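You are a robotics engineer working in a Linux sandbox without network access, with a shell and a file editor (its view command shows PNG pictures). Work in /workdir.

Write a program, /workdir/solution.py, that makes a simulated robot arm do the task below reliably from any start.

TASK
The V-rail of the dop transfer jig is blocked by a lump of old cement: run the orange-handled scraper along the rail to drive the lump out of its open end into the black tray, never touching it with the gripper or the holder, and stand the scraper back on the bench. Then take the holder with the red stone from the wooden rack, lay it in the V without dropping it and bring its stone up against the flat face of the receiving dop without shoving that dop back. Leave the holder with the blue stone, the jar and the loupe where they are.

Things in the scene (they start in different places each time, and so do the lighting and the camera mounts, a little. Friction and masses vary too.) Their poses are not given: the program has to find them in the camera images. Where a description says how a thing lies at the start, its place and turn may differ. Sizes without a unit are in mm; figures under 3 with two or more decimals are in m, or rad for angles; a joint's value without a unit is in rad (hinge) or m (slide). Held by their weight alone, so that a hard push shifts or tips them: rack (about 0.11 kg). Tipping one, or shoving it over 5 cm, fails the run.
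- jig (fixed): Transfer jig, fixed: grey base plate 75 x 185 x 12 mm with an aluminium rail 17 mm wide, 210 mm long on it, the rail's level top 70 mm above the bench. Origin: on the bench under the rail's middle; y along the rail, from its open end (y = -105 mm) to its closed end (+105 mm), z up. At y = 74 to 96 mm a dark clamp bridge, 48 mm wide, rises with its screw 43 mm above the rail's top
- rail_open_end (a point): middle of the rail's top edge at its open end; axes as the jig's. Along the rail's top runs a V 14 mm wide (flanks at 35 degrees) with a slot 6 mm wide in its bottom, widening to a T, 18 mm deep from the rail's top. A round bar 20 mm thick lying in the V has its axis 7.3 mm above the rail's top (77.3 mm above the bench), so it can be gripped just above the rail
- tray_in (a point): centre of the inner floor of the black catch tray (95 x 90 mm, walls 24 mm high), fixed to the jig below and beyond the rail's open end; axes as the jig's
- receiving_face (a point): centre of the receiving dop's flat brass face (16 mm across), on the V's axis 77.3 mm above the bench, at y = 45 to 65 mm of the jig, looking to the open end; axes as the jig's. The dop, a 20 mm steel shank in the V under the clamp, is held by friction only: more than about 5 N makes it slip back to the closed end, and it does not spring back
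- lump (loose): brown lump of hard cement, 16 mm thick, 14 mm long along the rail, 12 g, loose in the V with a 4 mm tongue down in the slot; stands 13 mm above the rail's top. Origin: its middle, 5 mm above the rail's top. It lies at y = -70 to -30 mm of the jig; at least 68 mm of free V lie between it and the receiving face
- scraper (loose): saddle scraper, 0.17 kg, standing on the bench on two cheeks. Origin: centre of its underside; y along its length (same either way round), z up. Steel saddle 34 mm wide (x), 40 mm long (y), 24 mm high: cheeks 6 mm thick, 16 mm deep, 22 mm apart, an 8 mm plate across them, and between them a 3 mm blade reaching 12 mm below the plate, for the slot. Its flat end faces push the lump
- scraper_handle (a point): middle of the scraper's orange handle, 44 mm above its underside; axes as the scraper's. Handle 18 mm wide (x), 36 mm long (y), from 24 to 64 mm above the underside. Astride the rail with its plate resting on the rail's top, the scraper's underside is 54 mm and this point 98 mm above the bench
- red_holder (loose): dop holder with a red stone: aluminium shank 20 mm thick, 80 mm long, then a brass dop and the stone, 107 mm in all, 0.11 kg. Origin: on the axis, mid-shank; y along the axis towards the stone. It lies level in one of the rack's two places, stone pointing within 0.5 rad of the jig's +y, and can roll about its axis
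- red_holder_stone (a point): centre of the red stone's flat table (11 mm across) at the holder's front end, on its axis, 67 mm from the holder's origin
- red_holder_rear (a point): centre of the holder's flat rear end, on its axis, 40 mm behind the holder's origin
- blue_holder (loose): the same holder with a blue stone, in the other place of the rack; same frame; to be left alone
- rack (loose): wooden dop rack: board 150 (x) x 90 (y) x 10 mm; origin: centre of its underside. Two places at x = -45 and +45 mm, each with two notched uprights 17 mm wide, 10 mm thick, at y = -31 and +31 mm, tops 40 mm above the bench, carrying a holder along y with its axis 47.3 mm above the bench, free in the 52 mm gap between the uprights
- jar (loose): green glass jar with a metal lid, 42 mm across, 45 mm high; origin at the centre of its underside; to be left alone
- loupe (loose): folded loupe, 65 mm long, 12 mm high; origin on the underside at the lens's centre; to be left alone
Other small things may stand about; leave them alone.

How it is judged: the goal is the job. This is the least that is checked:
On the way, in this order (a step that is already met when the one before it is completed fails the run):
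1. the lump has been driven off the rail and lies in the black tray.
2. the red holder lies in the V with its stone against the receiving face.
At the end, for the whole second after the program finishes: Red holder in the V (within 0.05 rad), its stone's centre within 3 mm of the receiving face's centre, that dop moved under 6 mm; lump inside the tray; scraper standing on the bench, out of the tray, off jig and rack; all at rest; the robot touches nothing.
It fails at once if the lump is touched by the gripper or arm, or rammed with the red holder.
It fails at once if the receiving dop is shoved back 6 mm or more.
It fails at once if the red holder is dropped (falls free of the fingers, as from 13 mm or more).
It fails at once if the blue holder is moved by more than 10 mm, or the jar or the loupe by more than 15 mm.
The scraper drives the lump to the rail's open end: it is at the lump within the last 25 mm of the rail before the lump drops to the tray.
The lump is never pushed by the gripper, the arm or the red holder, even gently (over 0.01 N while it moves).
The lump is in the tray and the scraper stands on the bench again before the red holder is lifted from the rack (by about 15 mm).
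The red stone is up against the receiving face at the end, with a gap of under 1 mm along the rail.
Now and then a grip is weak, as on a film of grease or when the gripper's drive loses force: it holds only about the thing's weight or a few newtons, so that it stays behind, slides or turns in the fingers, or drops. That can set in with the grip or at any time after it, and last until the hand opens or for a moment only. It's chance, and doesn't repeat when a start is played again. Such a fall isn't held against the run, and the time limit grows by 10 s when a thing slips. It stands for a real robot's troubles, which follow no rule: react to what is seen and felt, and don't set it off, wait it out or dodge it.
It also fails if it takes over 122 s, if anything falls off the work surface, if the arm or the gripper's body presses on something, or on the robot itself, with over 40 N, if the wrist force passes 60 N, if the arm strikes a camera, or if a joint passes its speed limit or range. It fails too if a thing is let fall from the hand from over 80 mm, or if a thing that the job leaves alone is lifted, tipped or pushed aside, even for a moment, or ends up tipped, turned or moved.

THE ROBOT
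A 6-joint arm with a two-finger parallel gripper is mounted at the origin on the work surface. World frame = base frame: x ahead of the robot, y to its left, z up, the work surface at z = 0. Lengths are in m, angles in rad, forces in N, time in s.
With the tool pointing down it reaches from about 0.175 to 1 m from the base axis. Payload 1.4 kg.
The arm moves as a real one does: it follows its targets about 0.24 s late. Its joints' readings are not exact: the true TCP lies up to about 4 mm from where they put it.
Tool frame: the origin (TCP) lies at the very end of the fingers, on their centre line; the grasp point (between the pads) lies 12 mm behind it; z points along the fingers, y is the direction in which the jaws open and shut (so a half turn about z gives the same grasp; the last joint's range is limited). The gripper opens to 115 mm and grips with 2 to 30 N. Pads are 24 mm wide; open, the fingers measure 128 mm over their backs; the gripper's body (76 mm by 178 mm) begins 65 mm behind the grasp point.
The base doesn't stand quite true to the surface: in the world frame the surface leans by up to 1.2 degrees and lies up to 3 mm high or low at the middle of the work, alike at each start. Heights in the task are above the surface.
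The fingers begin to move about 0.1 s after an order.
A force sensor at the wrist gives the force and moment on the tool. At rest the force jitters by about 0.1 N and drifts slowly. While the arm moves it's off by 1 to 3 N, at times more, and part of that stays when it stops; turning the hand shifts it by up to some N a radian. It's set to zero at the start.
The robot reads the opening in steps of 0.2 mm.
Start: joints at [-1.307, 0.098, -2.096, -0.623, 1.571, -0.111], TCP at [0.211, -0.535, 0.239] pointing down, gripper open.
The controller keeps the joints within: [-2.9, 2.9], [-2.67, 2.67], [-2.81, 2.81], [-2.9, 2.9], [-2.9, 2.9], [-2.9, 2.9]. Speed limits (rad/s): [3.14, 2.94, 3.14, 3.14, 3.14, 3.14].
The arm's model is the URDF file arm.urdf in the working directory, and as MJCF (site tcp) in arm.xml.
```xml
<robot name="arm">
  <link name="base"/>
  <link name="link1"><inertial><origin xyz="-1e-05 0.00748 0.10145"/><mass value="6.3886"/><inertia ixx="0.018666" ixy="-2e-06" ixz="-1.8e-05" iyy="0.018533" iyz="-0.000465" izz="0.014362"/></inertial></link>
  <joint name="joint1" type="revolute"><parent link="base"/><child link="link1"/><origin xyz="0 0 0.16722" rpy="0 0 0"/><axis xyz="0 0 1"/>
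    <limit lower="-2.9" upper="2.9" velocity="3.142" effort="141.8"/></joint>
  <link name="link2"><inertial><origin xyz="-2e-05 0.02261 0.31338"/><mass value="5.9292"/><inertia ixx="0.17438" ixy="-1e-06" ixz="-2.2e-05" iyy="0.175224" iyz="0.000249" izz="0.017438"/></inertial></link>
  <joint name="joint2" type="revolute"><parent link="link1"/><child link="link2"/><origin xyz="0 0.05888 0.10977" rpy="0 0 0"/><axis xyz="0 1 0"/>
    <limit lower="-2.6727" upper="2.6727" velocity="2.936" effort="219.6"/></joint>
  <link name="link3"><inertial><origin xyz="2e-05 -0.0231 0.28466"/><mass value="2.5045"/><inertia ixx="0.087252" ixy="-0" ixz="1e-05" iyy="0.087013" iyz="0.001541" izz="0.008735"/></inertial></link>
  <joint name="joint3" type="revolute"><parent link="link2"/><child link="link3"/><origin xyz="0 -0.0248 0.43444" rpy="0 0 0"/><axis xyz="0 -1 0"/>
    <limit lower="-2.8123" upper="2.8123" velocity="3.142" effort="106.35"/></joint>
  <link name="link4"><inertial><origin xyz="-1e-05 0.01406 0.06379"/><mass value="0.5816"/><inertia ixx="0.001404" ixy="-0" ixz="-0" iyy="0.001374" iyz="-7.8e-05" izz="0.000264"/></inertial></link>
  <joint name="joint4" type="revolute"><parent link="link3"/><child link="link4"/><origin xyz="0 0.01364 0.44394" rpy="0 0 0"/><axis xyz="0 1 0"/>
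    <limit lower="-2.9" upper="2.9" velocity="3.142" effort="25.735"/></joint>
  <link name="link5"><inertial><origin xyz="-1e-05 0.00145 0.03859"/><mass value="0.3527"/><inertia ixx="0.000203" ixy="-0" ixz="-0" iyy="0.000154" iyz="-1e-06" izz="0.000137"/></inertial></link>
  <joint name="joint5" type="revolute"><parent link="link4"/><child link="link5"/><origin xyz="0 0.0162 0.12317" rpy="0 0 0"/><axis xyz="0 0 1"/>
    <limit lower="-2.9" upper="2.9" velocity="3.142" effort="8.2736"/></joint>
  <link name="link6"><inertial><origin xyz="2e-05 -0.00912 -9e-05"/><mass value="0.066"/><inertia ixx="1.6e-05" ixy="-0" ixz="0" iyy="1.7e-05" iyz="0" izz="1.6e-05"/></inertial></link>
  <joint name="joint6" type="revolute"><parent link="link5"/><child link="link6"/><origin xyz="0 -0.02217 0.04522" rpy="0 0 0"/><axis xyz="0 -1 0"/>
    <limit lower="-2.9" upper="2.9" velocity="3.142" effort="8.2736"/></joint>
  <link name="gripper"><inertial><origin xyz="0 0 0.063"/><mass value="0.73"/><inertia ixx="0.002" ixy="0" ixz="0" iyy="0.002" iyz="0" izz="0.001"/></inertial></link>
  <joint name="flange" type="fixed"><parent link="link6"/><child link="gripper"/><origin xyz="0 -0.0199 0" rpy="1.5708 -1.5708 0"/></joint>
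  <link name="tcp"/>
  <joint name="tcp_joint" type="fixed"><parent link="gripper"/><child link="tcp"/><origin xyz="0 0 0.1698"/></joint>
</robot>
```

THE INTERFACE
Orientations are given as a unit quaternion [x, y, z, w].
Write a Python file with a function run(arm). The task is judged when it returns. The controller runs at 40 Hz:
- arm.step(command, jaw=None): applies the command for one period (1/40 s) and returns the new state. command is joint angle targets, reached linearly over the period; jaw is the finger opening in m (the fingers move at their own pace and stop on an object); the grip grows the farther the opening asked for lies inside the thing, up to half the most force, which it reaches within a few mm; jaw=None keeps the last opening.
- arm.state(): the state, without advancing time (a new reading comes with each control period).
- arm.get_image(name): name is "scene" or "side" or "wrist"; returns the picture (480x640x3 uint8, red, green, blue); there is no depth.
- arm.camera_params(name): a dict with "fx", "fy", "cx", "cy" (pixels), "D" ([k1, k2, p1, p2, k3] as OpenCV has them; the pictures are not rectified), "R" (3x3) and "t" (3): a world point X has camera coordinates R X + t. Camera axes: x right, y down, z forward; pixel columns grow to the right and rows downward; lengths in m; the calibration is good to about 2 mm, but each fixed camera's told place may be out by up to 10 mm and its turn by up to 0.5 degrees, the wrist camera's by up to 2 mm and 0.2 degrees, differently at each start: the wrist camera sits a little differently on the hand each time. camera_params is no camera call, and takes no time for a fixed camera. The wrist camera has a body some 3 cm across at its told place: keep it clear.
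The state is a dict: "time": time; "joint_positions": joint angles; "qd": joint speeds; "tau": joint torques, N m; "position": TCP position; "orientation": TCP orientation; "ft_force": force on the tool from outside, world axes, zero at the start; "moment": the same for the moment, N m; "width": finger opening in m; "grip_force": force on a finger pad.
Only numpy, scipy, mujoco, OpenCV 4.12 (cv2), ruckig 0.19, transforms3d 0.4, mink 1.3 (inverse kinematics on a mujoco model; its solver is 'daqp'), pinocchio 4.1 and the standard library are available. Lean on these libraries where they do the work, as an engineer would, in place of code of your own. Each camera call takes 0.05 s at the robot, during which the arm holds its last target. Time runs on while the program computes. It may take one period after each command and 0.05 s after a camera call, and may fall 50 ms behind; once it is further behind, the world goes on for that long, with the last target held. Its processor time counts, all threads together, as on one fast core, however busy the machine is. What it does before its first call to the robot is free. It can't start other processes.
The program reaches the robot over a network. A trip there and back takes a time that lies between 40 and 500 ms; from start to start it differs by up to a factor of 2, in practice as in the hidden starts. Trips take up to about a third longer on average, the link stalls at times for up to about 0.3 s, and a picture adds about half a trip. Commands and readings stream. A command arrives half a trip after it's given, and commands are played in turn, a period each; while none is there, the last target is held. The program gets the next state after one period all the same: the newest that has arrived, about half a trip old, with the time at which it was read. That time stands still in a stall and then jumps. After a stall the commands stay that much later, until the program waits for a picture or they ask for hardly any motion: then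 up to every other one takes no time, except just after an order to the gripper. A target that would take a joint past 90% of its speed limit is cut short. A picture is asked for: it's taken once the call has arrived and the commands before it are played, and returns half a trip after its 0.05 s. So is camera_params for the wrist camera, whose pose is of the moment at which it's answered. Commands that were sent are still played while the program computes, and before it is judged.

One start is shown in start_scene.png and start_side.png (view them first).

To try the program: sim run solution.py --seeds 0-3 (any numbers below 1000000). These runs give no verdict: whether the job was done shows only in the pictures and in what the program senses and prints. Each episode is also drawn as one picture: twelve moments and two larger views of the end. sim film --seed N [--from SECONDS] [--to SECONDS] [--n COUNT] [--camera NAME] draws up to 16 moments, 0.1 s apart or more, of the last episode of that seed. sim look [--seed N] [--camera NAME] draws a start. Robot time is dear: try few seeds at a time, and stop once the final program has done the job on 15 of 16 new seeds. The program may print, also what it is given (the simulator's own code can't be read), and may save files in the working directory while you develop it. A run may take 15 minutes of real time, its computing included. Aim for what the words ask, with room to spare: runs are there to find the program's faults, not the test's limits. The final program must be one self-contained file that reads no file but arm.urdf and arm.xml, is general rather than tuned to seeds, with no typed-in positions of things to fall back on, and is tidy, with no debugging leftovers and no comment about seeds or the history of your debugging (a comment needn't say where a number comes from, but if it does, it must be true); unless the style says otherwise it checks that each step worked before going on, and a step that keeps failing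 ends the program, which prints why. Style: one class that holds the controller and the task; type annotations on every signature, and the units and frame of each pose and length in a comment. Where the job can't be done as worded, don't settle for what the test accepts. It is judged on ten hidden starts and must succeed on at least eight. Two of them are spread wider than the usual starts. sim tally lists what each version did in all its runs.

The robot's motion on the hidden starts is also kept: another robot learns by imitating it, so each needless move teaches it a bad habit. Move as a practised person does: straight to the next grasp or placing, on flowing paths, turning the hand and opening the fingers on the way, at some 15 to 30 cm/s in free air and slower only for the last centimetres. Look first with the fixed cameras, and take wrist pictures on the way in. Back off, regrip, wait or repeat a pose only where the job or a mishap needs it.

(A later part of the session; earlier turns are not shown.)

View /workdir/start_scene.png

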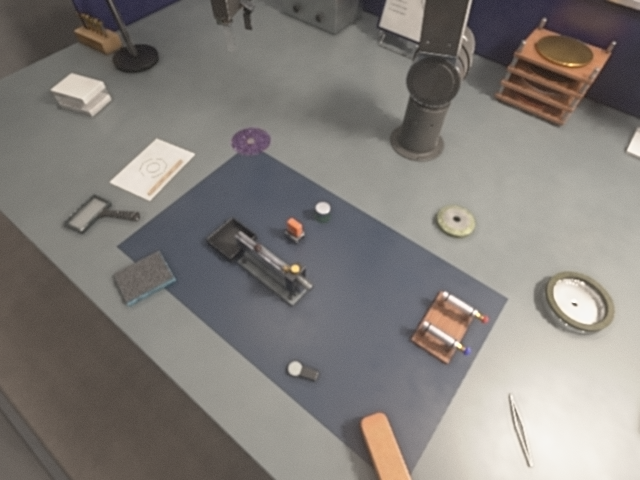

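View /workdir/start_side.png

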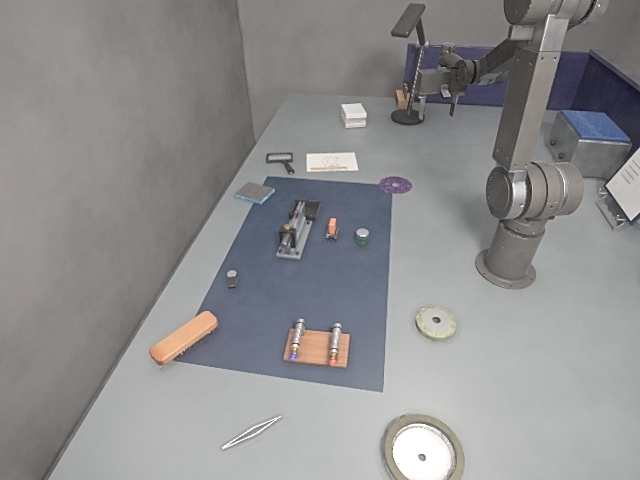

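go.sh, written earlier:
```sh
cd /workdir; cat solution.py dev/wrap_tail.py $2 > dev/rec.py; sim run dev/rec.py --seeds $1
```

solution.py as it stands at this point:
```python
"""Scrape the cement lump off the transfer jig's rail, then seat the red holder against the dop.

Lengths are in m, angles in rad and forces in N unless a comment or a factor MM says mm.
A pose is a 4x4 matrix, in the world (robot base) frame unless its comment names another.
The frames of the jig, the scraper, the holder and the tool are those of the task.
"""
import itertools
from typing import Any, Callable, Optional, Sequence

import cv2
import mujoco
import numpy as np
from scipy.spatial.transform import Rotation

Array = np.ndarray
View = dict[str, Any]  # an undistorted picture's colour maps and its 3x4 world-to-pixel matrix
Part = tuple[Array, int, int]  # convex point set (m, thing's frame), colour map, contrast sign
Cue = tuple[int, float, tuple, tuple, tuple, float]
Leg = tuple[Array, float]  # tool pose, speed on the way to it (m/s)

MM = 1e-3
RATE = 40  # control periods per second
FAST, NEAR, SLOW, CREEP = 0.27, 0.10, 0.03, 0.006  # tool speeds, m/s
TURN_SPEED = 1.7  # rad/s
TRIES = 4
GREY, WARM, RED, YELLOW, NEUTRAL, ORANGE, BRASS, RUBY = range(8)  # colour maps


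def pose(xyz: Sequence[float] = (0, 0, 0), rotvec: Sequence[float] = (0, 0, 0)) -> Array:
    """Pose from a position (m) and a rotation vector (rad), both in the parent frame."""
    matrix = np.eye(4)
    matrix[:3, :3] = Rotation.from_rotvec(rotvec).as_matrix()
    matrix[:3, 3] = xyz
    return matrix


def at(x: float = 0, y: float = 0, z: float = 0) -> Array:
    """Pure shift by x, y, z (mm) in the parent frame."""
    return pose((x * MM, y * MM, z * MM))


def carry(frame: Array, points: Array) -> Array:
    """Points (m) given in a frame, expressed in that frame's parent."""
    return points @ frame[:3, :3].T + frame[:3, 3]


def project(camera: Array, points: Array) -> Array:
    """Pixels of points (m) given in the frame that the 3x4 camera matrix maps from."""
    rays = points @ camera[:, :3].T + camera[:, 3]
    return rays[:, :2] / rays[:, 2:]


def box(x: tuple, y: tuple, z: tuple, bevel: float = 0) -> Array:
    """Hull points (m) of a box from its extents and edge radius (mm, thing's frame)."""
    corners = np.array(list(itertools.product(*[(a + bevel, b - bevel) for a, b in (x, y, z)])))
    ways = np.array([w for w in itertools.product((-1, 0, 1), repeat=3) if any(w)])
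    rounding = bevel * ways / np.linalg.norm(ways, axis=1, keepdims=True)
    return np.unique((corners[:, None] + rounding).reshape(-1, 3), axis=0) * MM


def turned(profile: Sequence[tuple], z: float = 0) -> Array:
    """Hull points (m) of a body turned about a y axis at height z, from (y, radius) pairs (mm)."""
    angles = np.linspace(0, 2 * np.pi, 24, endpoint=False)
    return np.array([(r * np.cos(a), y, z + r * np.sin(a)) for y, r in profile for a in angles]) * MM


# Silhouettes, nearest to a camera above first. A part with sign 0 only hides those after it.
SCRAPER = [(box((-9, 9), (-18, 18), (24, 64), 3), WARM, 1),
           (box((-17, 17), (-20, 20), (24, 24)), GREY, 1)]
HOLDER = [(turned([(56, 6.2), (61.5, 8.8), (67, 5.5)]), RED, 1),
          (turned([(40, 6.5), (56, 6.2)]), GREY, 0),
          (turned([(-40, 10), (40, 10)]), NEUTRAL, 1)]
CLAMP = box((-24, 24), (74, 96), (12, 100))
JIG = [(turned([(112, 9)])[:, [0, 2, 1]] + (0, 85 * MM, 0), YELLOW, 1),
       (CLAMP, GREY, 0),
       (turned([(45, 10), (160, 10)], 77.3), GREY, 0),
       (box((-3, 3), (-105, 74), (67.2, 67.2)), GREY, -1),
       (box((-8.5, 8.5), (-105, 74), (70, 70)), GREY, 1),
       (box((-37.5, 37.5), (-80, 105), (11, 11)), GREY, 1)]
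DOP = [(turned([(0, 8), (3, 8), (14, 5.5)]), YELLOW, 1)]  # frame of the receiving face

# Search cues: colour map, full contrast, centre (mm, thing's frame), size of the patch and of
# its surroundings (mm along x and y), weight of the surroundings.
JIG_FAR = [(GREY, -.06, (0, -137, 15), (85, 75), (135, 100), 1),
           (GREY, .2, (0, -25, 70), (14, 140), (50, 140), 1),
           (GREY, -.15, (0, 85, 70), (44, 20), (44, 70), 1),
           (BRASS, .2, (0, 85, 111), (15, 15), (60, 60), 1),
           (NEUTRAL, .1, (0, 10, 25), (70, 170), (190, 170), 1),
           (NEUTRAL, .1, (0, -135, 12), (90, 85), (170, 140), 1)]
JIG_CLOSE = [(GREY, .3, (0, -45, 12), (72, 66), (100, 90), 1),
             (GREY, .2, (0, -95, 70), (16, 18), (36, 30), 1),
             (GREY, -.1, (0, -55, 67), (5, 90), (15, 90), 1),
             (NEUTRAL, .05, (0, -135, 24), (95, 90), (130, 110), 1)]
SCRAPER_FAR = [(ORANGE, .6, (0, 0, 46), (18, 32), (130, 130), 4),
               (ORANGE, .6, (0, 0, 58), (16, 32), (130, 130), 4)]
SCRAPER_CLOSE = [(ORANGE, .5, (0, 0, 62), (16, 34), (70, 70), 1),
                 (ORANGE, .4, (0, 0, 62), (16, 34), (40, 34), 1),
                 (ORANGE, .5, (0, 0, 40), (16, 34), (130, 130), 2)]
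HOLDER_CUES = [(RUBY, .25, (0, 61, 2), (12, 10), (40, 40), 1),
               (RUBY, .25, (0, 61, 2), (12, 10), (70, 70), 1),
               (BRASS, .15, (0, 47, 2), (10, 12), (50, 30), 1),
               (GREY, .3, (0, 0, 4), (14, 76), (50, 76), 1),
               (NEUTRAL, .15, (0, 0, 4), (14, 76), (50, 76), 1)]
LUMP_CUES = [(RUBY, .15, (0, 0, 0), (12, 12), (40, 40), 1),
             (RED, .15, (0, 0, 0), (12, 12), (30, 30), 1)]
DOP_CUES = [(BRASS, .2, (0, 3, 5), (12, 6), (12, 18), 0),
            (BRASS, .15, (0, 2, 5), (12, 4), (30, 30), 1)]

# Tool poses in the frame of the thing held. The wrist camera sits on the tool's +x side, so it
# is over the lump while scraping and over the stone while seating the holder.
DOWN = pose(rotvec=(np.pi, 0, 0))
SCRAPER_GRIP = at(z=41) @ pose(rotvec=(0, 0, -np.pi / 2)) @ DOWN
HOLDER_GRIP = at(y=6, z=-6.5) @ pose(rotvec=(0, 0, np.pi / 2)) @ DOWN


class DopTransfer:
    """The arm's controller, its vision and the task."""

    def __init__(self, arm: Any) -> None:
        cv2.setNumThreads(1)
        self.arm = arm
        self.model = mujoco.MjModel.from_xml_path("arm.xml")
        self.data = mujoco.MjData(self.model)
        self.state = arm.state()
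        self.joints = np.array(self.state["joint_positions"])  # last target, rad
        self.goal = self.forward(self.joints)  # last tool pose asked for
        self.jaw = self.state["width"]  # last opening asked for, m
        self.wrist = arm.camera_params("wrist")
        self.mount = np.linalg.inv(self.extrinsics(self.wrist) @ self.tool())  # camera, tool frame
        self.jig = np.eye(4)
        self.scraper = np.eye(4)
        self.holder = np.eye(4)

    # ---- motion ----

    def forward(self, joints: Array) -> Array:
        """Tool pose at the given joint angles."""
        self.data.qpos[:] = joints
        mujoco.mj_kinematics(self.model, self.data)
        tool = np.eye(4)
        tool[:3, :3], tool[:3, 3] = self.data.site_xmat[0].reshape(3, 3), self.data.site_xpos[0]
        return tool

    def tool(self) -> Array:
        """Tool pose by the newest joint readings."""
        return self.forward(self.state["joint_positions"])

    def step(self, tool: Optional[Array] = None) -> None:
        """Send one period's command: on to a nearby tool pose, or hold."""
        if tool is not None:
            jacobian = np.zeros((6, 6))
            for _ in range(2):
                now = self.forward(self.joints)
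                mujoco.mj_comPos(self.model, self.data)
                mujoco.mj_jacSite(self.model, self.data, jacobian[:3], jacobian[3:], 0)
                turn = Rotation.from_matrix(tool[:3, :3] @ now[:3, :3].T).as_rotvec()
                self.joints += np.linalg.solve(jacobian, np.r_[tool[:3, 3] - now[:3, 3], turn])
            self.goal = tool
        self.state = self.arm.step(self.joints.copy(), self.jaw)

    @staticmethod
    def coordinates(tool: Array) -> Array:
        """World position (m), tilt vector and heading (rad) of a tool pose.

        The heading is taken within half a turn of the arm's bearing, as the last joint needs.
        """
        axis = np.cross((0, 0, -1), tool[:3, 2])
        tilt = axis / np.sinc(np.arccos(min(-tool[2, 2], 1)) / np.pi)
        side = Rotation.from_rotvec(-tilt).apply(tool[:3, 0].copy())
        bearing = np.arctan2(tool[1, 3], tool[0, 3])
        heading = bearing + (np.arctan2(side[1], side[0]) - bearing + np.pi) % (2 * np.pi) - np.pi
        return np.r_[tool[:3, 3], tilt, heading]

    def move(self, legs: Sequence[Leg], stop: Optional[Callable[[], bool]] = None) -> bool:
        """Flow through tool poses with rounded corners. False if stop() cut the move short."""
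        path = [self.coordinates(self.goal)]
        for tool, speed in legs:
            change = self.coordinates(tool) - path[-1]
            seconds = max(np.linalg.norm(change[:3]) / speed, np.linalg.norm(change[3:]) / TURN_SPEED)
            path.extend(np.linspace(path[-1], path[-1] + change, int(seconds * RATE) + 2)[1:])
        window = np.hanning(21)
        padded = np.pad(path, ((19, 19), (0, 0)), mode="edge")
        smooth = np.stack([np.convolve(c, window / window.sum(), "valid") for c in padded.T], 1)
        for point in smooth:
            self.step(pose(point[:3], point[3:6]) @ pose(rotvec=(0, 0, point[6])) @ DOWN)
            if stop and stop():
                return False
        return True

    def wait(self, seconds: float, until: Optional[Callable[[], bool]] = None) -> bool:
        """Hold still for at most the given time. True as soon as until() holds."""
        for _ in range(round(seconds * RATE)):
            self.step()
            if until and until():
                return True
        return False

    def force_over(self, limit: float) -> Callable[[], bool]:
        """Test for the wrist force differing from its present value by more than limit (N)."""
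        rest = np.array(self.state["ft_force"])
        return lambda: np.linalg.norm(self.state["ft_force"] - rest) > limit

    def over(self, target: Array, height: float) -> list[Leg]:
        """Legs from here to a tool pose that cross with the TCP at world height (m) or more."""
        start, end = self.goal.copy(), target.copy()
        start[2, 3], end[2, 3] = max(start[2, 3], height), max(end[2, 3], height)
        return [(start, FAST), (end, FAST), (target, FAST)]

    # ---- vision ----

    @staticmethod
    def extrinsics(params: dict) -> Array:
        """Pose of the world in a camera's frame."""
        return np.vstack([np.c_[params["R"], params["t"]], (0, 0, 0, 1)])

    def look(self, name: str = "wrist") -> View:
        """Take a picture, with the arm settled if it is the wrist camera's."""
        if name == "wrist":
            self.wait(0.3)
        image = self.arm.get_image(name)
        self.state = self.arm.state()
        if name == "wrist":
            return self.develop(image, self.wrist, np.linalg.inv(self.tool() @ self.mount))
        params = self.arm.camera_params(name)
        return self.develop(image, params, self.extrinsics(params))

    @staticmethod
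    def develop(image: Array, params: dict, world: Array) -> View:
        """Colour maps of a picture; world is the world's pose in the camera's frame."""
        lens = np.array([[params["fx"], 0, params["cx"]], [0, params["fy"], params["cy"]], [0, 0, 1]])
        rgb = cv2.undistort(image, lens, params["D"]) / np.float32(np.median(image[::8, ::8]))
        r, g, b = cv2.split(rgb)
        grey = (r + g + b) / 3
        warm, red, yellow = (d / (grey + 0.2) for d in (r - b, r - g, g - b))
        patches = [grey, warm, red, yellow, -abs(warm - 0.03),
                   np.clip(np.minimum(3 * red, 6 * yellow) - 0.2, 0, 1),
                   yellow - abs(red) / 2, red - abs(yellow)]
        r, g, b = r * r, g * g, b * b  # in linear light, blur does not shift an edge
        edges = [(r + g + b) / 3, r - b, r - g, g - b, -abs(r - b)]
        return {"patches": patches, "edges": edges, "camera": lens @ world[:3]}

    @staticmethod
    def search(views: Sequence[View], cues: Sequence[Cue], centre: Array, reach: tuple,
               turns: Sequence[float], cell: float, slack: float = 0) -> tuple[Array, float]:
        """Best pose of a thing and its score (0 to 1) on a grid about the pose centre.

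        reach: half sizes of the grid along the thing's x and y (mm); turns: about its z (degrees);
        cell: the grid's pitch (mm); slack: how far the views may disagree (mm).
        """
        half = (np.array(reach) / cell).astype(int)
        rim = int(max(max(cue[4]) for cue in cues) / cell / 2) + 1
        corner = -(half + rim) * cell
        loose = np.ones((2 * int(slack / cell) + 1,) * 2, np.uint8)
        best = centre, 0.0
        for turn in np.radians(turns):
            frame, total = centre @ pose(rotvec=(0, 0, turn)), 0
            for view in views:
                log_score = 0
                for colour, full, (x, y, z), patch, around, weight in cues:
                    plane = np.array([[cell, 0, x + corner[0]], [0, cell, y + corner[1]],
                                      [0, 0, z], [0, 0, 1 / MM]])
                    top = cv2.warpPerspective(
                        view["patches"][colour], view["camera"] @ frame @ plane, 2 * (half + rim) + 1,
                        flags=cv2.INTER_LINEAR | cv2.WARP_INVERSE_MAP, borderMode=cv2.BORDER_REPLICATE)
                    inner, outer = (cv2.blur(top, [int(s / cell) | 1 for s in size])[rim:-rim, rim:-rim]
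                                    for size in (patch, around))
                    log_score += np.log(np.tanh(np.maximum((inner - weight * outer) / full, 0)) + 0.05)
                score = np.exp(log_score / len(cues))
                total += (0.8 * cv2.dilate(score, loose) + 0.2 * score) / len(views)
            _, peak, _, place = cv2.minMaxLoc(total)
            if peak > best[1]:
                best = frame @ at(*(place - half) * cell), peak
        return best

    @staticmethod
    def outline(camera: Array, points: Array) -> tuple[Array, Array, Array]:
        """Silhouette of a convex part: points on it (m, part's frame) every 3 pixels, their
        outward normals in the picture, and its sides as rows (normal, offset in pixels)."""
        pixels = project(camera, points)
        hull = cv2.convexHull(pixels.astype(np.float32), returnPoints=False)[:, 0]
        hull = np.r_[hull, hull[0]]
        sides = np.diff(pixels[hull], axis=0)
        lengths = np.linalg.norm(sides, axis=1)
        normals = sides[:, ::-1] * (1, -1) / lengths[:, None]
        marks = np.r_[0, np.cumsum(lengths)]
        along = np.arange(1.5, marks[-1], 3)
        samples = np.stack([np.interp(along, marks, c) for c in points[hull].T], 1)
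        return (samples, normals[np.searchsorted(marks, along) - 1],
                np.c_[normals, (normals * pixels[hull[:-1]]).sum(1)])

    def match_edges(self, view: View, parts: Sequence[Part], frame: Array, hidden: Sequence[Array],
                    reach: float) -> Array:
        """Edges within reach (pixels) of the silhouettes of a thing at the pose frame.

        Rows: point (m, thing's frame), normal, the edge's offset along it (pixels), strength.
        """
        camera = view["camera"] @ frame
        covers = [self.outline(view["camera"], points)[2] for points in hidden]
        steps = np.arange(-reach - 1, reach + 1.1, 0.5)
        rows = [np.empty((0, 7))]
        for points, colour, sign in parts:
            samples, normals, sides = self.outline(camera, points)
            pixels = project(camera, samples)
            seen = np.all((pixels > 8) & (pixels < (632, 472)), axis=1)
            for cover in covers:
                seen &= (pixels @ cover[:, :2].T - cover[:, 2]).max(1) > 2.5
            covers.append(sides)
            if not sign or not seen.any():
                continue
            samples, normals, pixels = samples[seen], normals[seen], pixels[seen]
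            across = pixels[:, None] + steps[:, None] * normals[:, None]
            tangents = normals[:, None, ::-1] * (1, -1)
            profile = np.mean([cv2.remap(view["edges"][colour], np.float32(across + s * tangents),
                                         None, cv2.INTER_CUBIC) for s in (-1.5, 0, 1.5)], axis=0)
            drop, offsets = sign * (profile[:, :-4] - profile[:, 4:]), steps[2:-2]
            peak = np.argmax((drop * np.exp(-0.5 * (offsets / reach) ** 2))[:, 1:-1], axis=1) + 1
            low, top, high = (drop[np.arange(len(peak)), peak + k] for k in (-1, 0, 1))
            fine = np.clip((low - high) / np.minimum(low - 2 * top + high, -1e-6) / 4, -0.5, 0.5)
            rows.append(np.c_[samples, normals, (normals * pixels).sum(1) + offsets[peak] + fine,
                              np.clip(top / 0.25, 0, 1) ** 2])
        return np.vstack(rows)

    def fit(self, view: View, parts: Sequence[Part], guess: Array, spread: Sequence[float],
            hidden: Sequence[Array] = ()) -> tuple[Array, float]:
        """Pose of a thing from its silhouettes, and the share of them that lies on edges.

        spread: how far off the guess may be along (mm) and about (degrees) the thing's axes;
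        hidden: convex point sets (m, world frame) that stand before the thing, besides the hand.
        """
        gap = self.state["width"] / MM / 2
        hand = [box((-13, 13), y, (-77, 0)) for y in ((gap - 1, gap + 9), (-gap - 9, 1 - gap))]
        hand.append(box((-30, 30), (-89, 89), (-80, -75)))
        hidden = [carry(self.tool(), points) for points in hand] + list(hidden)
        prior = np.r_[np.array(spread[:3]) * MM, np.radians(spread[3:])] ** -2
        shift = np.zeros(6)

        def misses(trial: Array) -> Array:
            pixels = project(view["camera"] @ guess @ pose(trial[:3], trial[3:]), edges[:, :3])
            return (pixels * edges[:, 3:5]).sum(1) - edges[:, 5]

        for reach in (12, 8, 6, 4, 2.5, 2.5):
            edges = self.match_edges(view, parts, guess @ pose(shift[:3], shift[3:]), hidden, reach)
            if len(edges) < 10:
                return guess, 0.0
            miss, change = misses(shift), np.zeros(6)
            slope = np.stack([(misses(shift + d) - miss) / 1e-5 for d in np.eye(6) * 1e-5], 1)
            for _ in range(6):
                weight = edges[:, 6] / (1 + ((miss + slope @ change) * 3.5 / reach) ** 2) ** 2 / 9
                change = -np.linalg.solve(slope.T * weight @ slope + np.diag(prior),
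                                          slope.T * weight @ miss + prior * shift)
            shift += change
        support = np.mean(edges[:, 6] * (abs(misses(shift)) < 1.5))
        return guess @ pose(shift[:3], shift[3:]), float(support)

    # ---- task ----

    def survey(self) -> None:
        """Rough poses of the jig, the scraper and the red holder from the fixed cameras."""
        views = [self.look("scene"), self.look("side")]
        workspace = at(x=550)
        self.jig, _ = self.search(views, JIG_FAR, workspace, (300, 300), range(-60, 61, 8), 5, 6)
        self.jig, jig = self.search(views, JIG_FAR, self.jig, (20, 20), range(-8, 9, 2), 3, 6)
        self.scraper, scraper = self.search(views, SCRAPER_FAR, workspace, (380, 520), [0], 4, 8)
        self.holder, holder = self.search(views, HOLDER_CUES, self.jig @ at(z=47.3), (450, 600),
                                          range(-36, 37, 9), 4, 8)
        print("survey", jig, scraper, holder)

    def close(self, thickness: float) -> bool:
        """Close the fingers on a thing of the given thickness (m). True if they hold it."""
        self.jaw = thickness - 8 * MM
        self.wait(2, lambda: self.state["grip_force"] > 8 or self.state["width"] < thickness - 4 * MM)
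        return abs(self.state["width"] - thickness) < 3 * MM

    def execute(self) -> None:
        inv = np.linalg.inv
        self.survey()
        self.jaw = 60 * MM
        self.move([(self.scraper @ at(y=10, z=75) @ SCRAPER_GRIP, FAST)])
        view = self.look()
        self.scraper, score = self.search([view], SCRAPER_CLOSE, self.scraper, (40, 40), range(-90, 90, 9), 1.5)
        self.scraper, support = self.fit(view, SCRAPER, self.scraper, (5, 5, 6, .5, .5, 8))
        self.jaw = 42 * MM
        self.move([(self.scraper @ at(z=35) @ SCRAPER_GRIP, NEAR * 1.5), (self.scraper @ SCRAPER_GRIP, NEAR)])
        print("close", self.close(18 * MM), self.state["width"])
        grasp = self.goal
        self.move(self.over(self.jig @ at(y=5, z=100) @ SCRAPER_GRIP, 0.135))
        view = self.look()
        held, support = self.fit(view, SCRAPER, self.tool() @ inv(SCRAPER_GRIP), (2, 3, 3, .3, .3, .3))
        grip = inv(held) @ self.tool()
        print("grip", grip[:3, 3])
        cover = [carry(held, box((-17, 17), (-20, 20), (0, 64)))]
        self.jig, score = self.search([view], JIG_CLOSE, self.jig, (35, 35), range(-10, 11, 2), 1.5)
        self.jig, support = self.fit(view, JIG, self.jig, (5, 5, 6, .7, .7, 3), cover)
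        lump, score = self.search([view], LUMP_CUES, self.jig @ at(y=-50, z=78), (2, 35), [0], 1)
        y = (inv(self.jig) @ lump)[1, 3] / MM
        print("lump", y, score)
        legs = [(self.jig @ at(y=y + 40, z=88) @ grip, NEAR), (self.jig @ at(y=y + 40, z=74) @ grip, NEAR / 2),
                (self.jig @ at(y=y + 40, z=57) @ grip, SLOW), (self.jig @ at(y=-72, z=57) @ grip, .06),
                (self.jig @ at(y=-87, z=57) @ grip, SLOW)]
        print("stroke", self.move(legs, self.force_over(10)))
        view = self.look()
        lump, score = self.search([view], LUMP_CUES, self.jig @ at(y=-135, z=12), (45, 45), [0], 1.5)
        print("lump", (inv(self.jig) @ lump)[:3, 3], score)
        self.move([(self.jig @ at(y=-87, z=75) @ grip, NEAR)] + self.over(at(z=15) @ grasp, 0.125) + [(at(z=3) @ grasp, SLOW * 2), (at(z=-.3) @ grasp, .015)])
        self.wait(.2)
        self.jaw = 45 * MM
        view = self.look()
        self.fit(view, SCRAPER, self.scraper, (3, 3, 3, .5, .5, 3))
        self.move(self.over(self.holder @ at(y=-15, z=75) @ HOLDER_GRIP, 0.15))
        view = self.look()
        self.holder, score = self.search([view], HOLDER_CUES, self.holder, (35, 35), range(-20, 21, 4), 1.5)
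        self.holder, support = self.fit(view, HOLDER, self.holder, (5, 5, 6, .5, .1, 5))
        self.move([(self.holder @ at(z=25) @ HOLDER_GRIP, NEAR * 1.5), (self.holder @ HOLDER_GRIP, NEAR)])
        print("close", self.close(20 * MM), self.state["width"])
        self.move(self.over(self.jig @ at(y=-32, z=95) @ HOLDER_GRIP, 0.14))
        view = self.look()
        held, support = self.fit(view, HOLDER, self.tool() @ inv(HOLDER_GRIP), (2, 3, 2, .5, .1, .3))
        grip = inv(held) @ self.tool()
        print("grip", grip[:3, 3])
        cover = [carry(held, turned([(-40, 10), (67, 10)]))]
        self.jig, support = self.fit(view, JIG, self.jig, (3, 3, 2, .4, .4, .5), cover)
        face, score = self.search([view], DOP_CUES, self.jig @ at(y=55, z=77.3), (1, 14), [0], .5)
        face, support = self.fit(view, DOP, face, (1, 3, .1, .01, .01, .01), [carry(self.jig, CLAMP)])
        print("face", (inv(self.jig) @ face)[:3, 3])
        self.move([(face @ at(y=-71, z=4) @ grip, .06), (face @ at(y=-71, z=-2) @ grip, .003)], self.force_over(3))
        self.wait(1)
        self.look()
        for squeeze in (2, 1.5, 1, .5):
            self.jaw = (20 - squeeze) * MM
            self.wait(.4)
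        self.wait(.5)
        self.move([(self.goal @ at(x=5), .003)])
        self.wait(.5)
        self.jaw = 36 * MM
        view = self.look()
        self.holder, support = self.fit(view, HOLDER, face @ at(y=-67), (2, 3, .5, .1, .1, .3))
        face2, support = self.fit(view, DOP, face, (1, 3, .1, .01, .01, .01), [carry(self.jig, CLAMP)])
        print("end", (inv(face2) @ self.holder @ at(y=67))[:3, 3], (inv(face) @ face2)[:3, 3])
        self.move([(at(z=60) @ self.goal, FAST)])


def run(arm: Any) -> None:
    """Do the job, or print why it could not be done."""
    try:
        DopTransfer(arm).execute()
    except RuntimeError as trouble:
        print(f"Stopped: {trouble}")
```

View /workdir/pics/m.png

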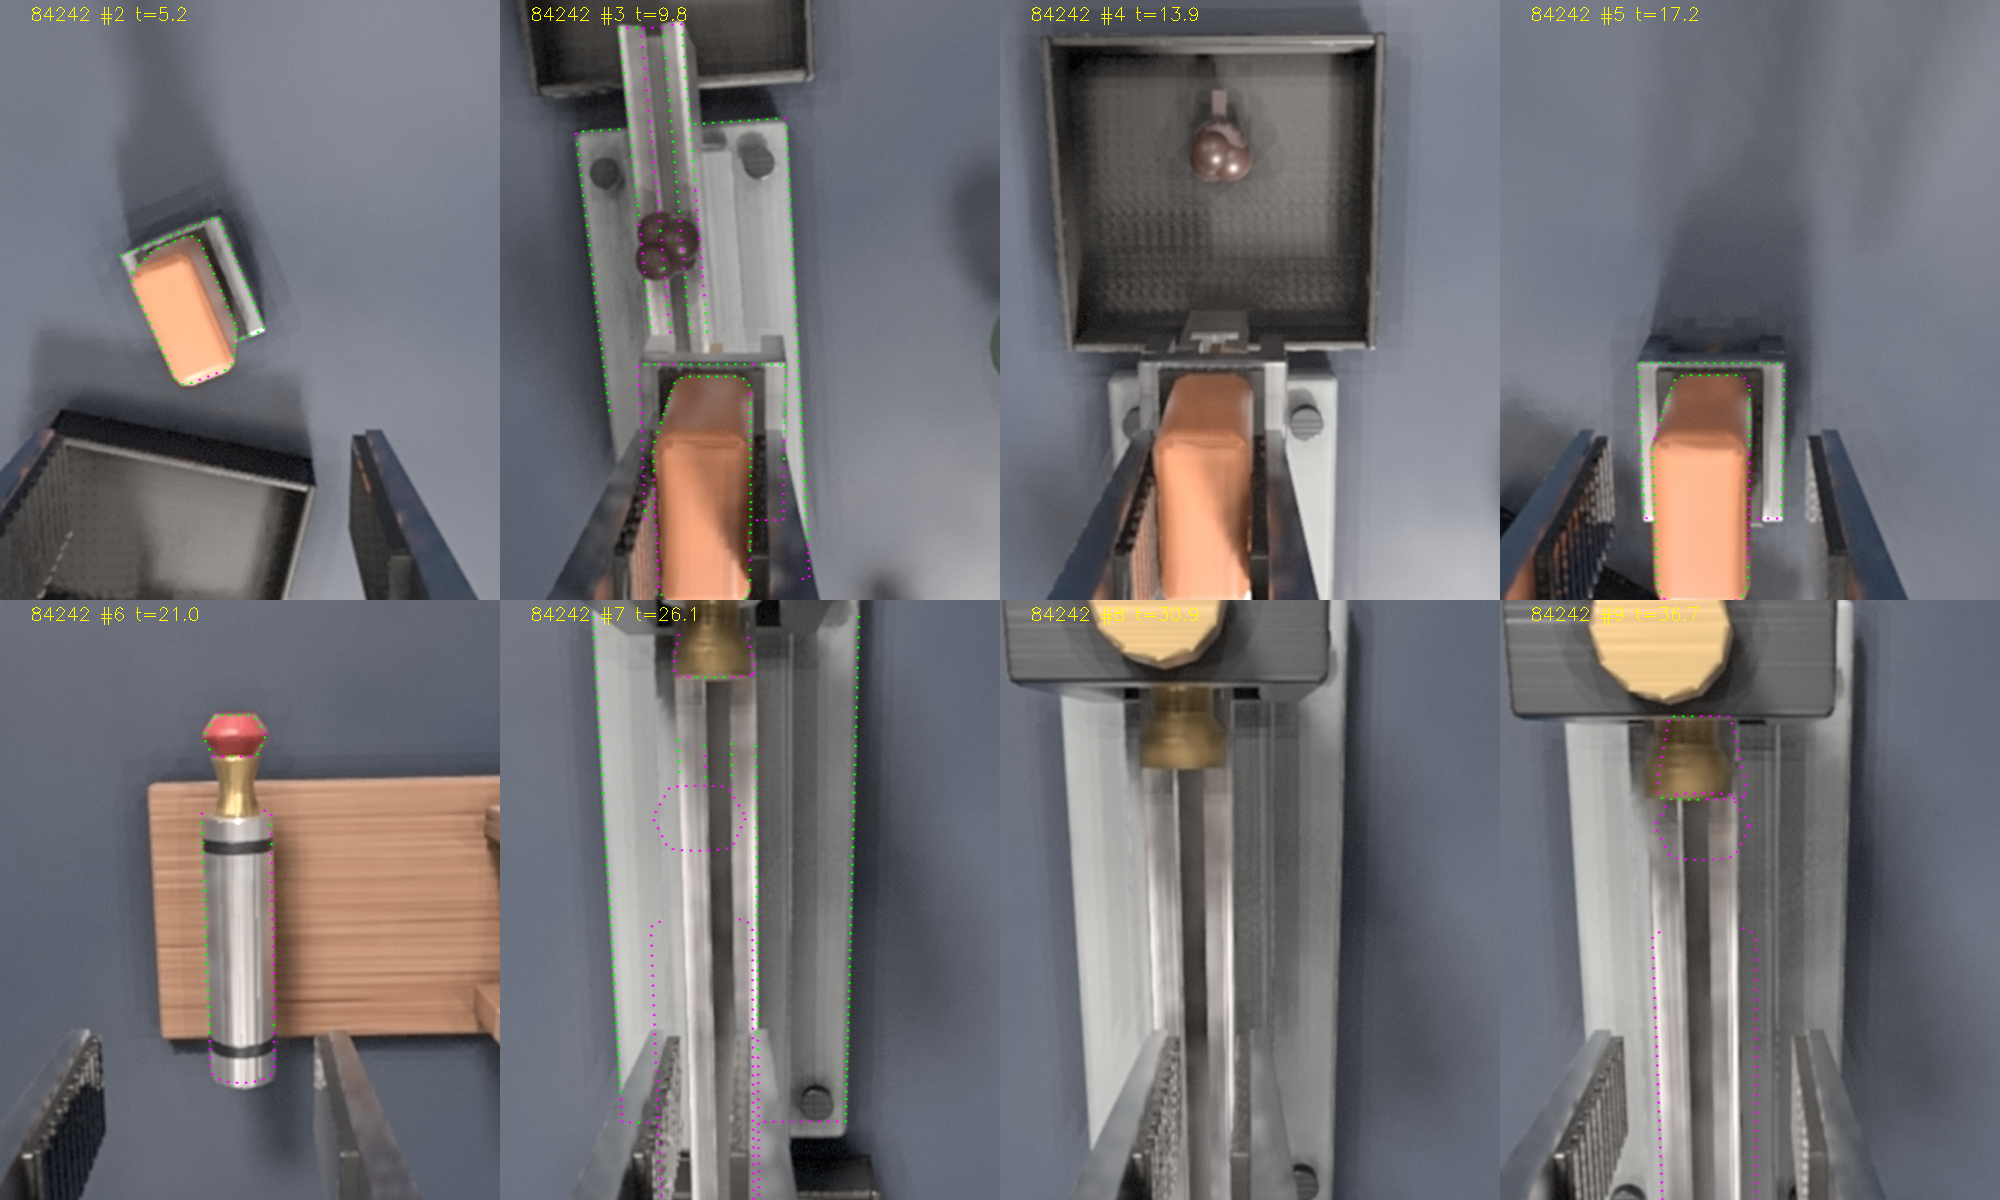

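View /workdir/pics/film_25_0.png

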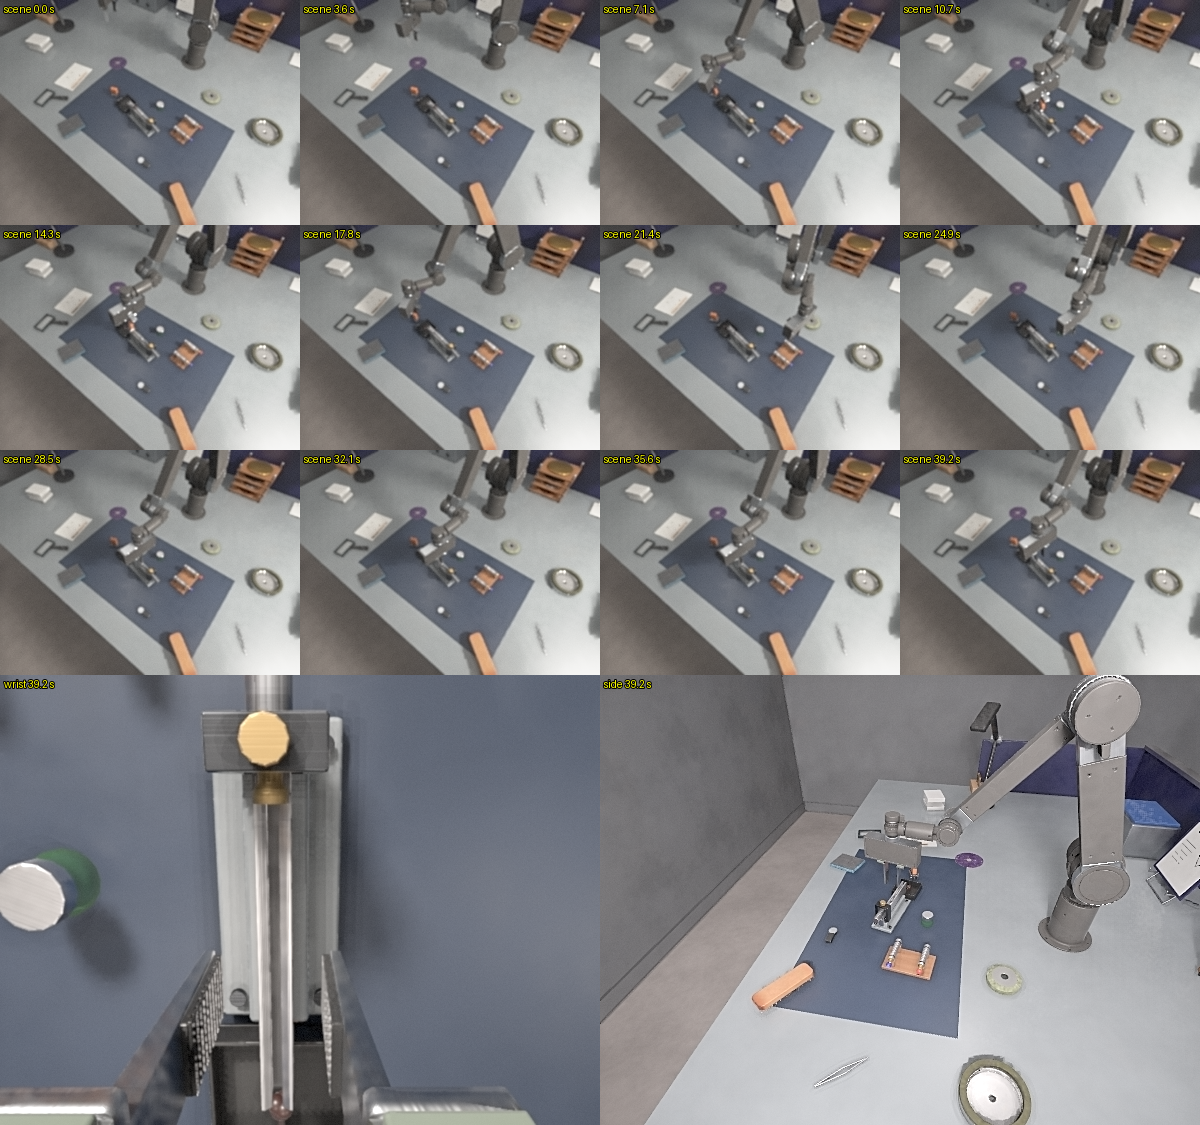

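```bash
cd /workdir; python - <<'E'
s=open('solution.py').read()
s=s.replace("""        for point in smooth:
""","""        smooth += LEAD * RATE * np.gradient(smooth, axis=0)
        for point in smooth:
""").replace("TRIES = 4\n","LEAD = 0.1  # s by which targets run ahead of the path, against the arm's lag\nTRIES = 4\n")
s=s.replace("((19, 19), (0, 0))","((20, 20), (0, 0))")
s=s.replace("""    def force_over(""","""    def settle(self, within: float) -> None:
        \"\"\"Hold until the TCP is read to be within a distance (m) of its goal.\"\"\"
        self.wait(1.5, lambda: np.linalg.norm(self.tool()[:3, 3] - self.goal[:3, 3]) < within)

    def force_over(""").replace("            self.wait(0.3)\n","            self.settle(1.5 * MM)\n")
s=s.replace("edges = [(r + g + b) / 3, r - b, r - g, g - b, -abs(r - b)]","light = (r + g + b) / 3\n        edges = [light, r - b, r - g, 2 * (g - b), light / 2 - abs(r - b)]")
s=s.replace("""        self.jaw = thickness - 8 * MM
""","""        self.wait(0.1)
        self.jaw = thickness - 8 * MM
""")
s=s.replace("y=-32, z=95","y=-26, z=97")
a=s.index("        self.move([(face @ at(y=-71, z=4)");b=s.index("        self.jaw = 36 * MM")
s=s[:a]+"""        if self.state["width"] < .017: return
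        self.move([(face @ at(y=-70, z=3) @ grip, .06)])
        w = self.state["width"]
        for squeeze in (2, 1.5, 1, .5, .25, .5):
            self.jaw = w - squeeze * MM
            self.wait(.5)
        self.move([(face @ at(y=-70, z=-2) @ grip, .003)])
        self.wait(1)
        self.look()
        self.move([(self.goal @ at(x=5), .003)])
        self.wait(1)
"""+s[b:]
open('solution.py','w').write(s)
E
bash dev/go.sh 0
```

```text
seed 0: ran (43.9 s, 0.17 s of it while the program computed)
  peaks (forces smoothed over 0.04 s; joint_speed as a share of its limit): {'wrist_N': 25.87, 'joint_speed': 0.44}
  printed:
      t=1.6 search ['JIG_FAR'] [586.3, 2.5, 0.0, -12.0, 0.0, 0.0] 0.58
      t=1.6 search ['JIG_FAR'] [583.4, 3.3, 0.0, -16.0, 0.0, 0.0] 0.64
      t=1.6 search ['SCRAPER_FAR'] [546.0, -216.0, 0.0, 0.0, 0.0, 0.0] 0.69
      t=1.6 search ['HOLDER_CUES'] [450.9, 237.2, 47.3, -7.0, 0.0, 0.0] 0.73
    survey 0.6381444931030273 0.6914528608322144 0.7323894500732422
      t=5.5 search ['SCRAPER_CLOSE'] [554.9, -228.9, 0.0, 18.0, 0.0, 0.0] 0.84
      t=5.5 fit ['SCRAPER'] [554.1, -228.7, 0.9, 21.8, 0.0, -0.0] d [-0.7, 0.5, 0.9, 3.8, 0.0, -0.0] 0.95
    close True 0.017934
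      t=10.8 fit ['SCRAPER'] [585.1, 9.2, 99.6, -16.0, 0.0, -0.0] d [0.0, 1.1, -0.4, -0.0, -0.0, -0.0] 0.72
    grip [-5.00374777e-06 -1.11367724e-03  4.13822162e-02]
      t=10.8 search ['JIG_CLOSE'] [596.4, 6.7, 0.0, -12.0, 0.0, 0.0] 0.76
      t=10.8 fit ['JIG'] [597.2, 7.3, 1.6, -12.0, 0.2, -0.0] d [0.7, 0.7, 1.6, -0.0, 0.2, -0.0] 0.72
      t=10.8 search ['LUMP_CUES'] [588.7, -38.9, 79.6, -12.0, 0.2, -0.0] 0.71
    lump -46.99999999999997 0.7098064422607422
    stroke True
      t=15.1 search ['LUMP_CUES'] [563.6, -151.2, 13.7, -12.0, 0.2, -0.0] 0.69
    lump [ 0.    -0.162  0.012] 0.6868405342102051
      t=18.4 fit ['SCRAPER'] [553.9, -227.6, 0.1, 21.6, -0.0, -0.1] d [0.3, 1.1, -0.8, -0.2, -0.1, -0.0] 0.91
      t=22.9 search ['HOLDER_CUES'] [456.9, 236.5, 47.3, -7.0, 0.0, 0.0] 0.94
      t=22.9 fit ['HOLDER'] [456.7, 234.8, 51.1, -6.4, 0.0, -0.0] d [0.0, -1.7, 3.8, 0.6, 0.0, -0.0] 0.82
    close True 0.019581
      t=28.4 fit ['HOLDER'] [592.6, -18.5, 99.2, -12.0, 0.2, 0.0] d [0.3, -0.2, 0.2, -0.0, 0.0, 0.0] 0.45
    grip [-0.00032284  0.00616664 -0.00673452]
      t=28.4 fit ['JIG'] [596.9, 7.3, 1.8, -12.0, 0.3, -0.1] d [-0.4, 0.0, 0.3, 0.0, 0.0, -0.0] 0.98
      t=28.4 search ['DOP_CUES'] [609.9, 67.0, 79.1, -12.0, 0.3, -0.1] 0.77
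      t=28.4 fit ['DOP'] [609.6, 65.5, 79.1, -12.0, 0.3, -0.1] d [0.0, -1.6, -0.0, 0.0, -0.0, -0.0] 0.53
    face [3.21255611e-05 5.93805556e-02 7.72998880e-02]
      t=41.3 fit ['HOLDER'] [595.3, -1.1, 79.2, -12.0, 0.3, -0.1] d [-0.2, -1.0, 0.0, 0.0, -0.0, 0.0] 0.29
      t=41.3 fit ['DOP'] [609.3, 65.0, 79.1, -12.0, 0.3, -0.1] d [-0.2, -0.5, 0.0, 0.0, -0.0, 0.0] 0.42
    end [ 5.28491541e-05 -5.42785076e-04  1.23755475e-05] [-2.12440519e-04 -4.87326401e-04  6.70976177e-08]
    key 84242
seed 0 drawn, picture: /workdir/pics/film_26_0.png
1 run
```

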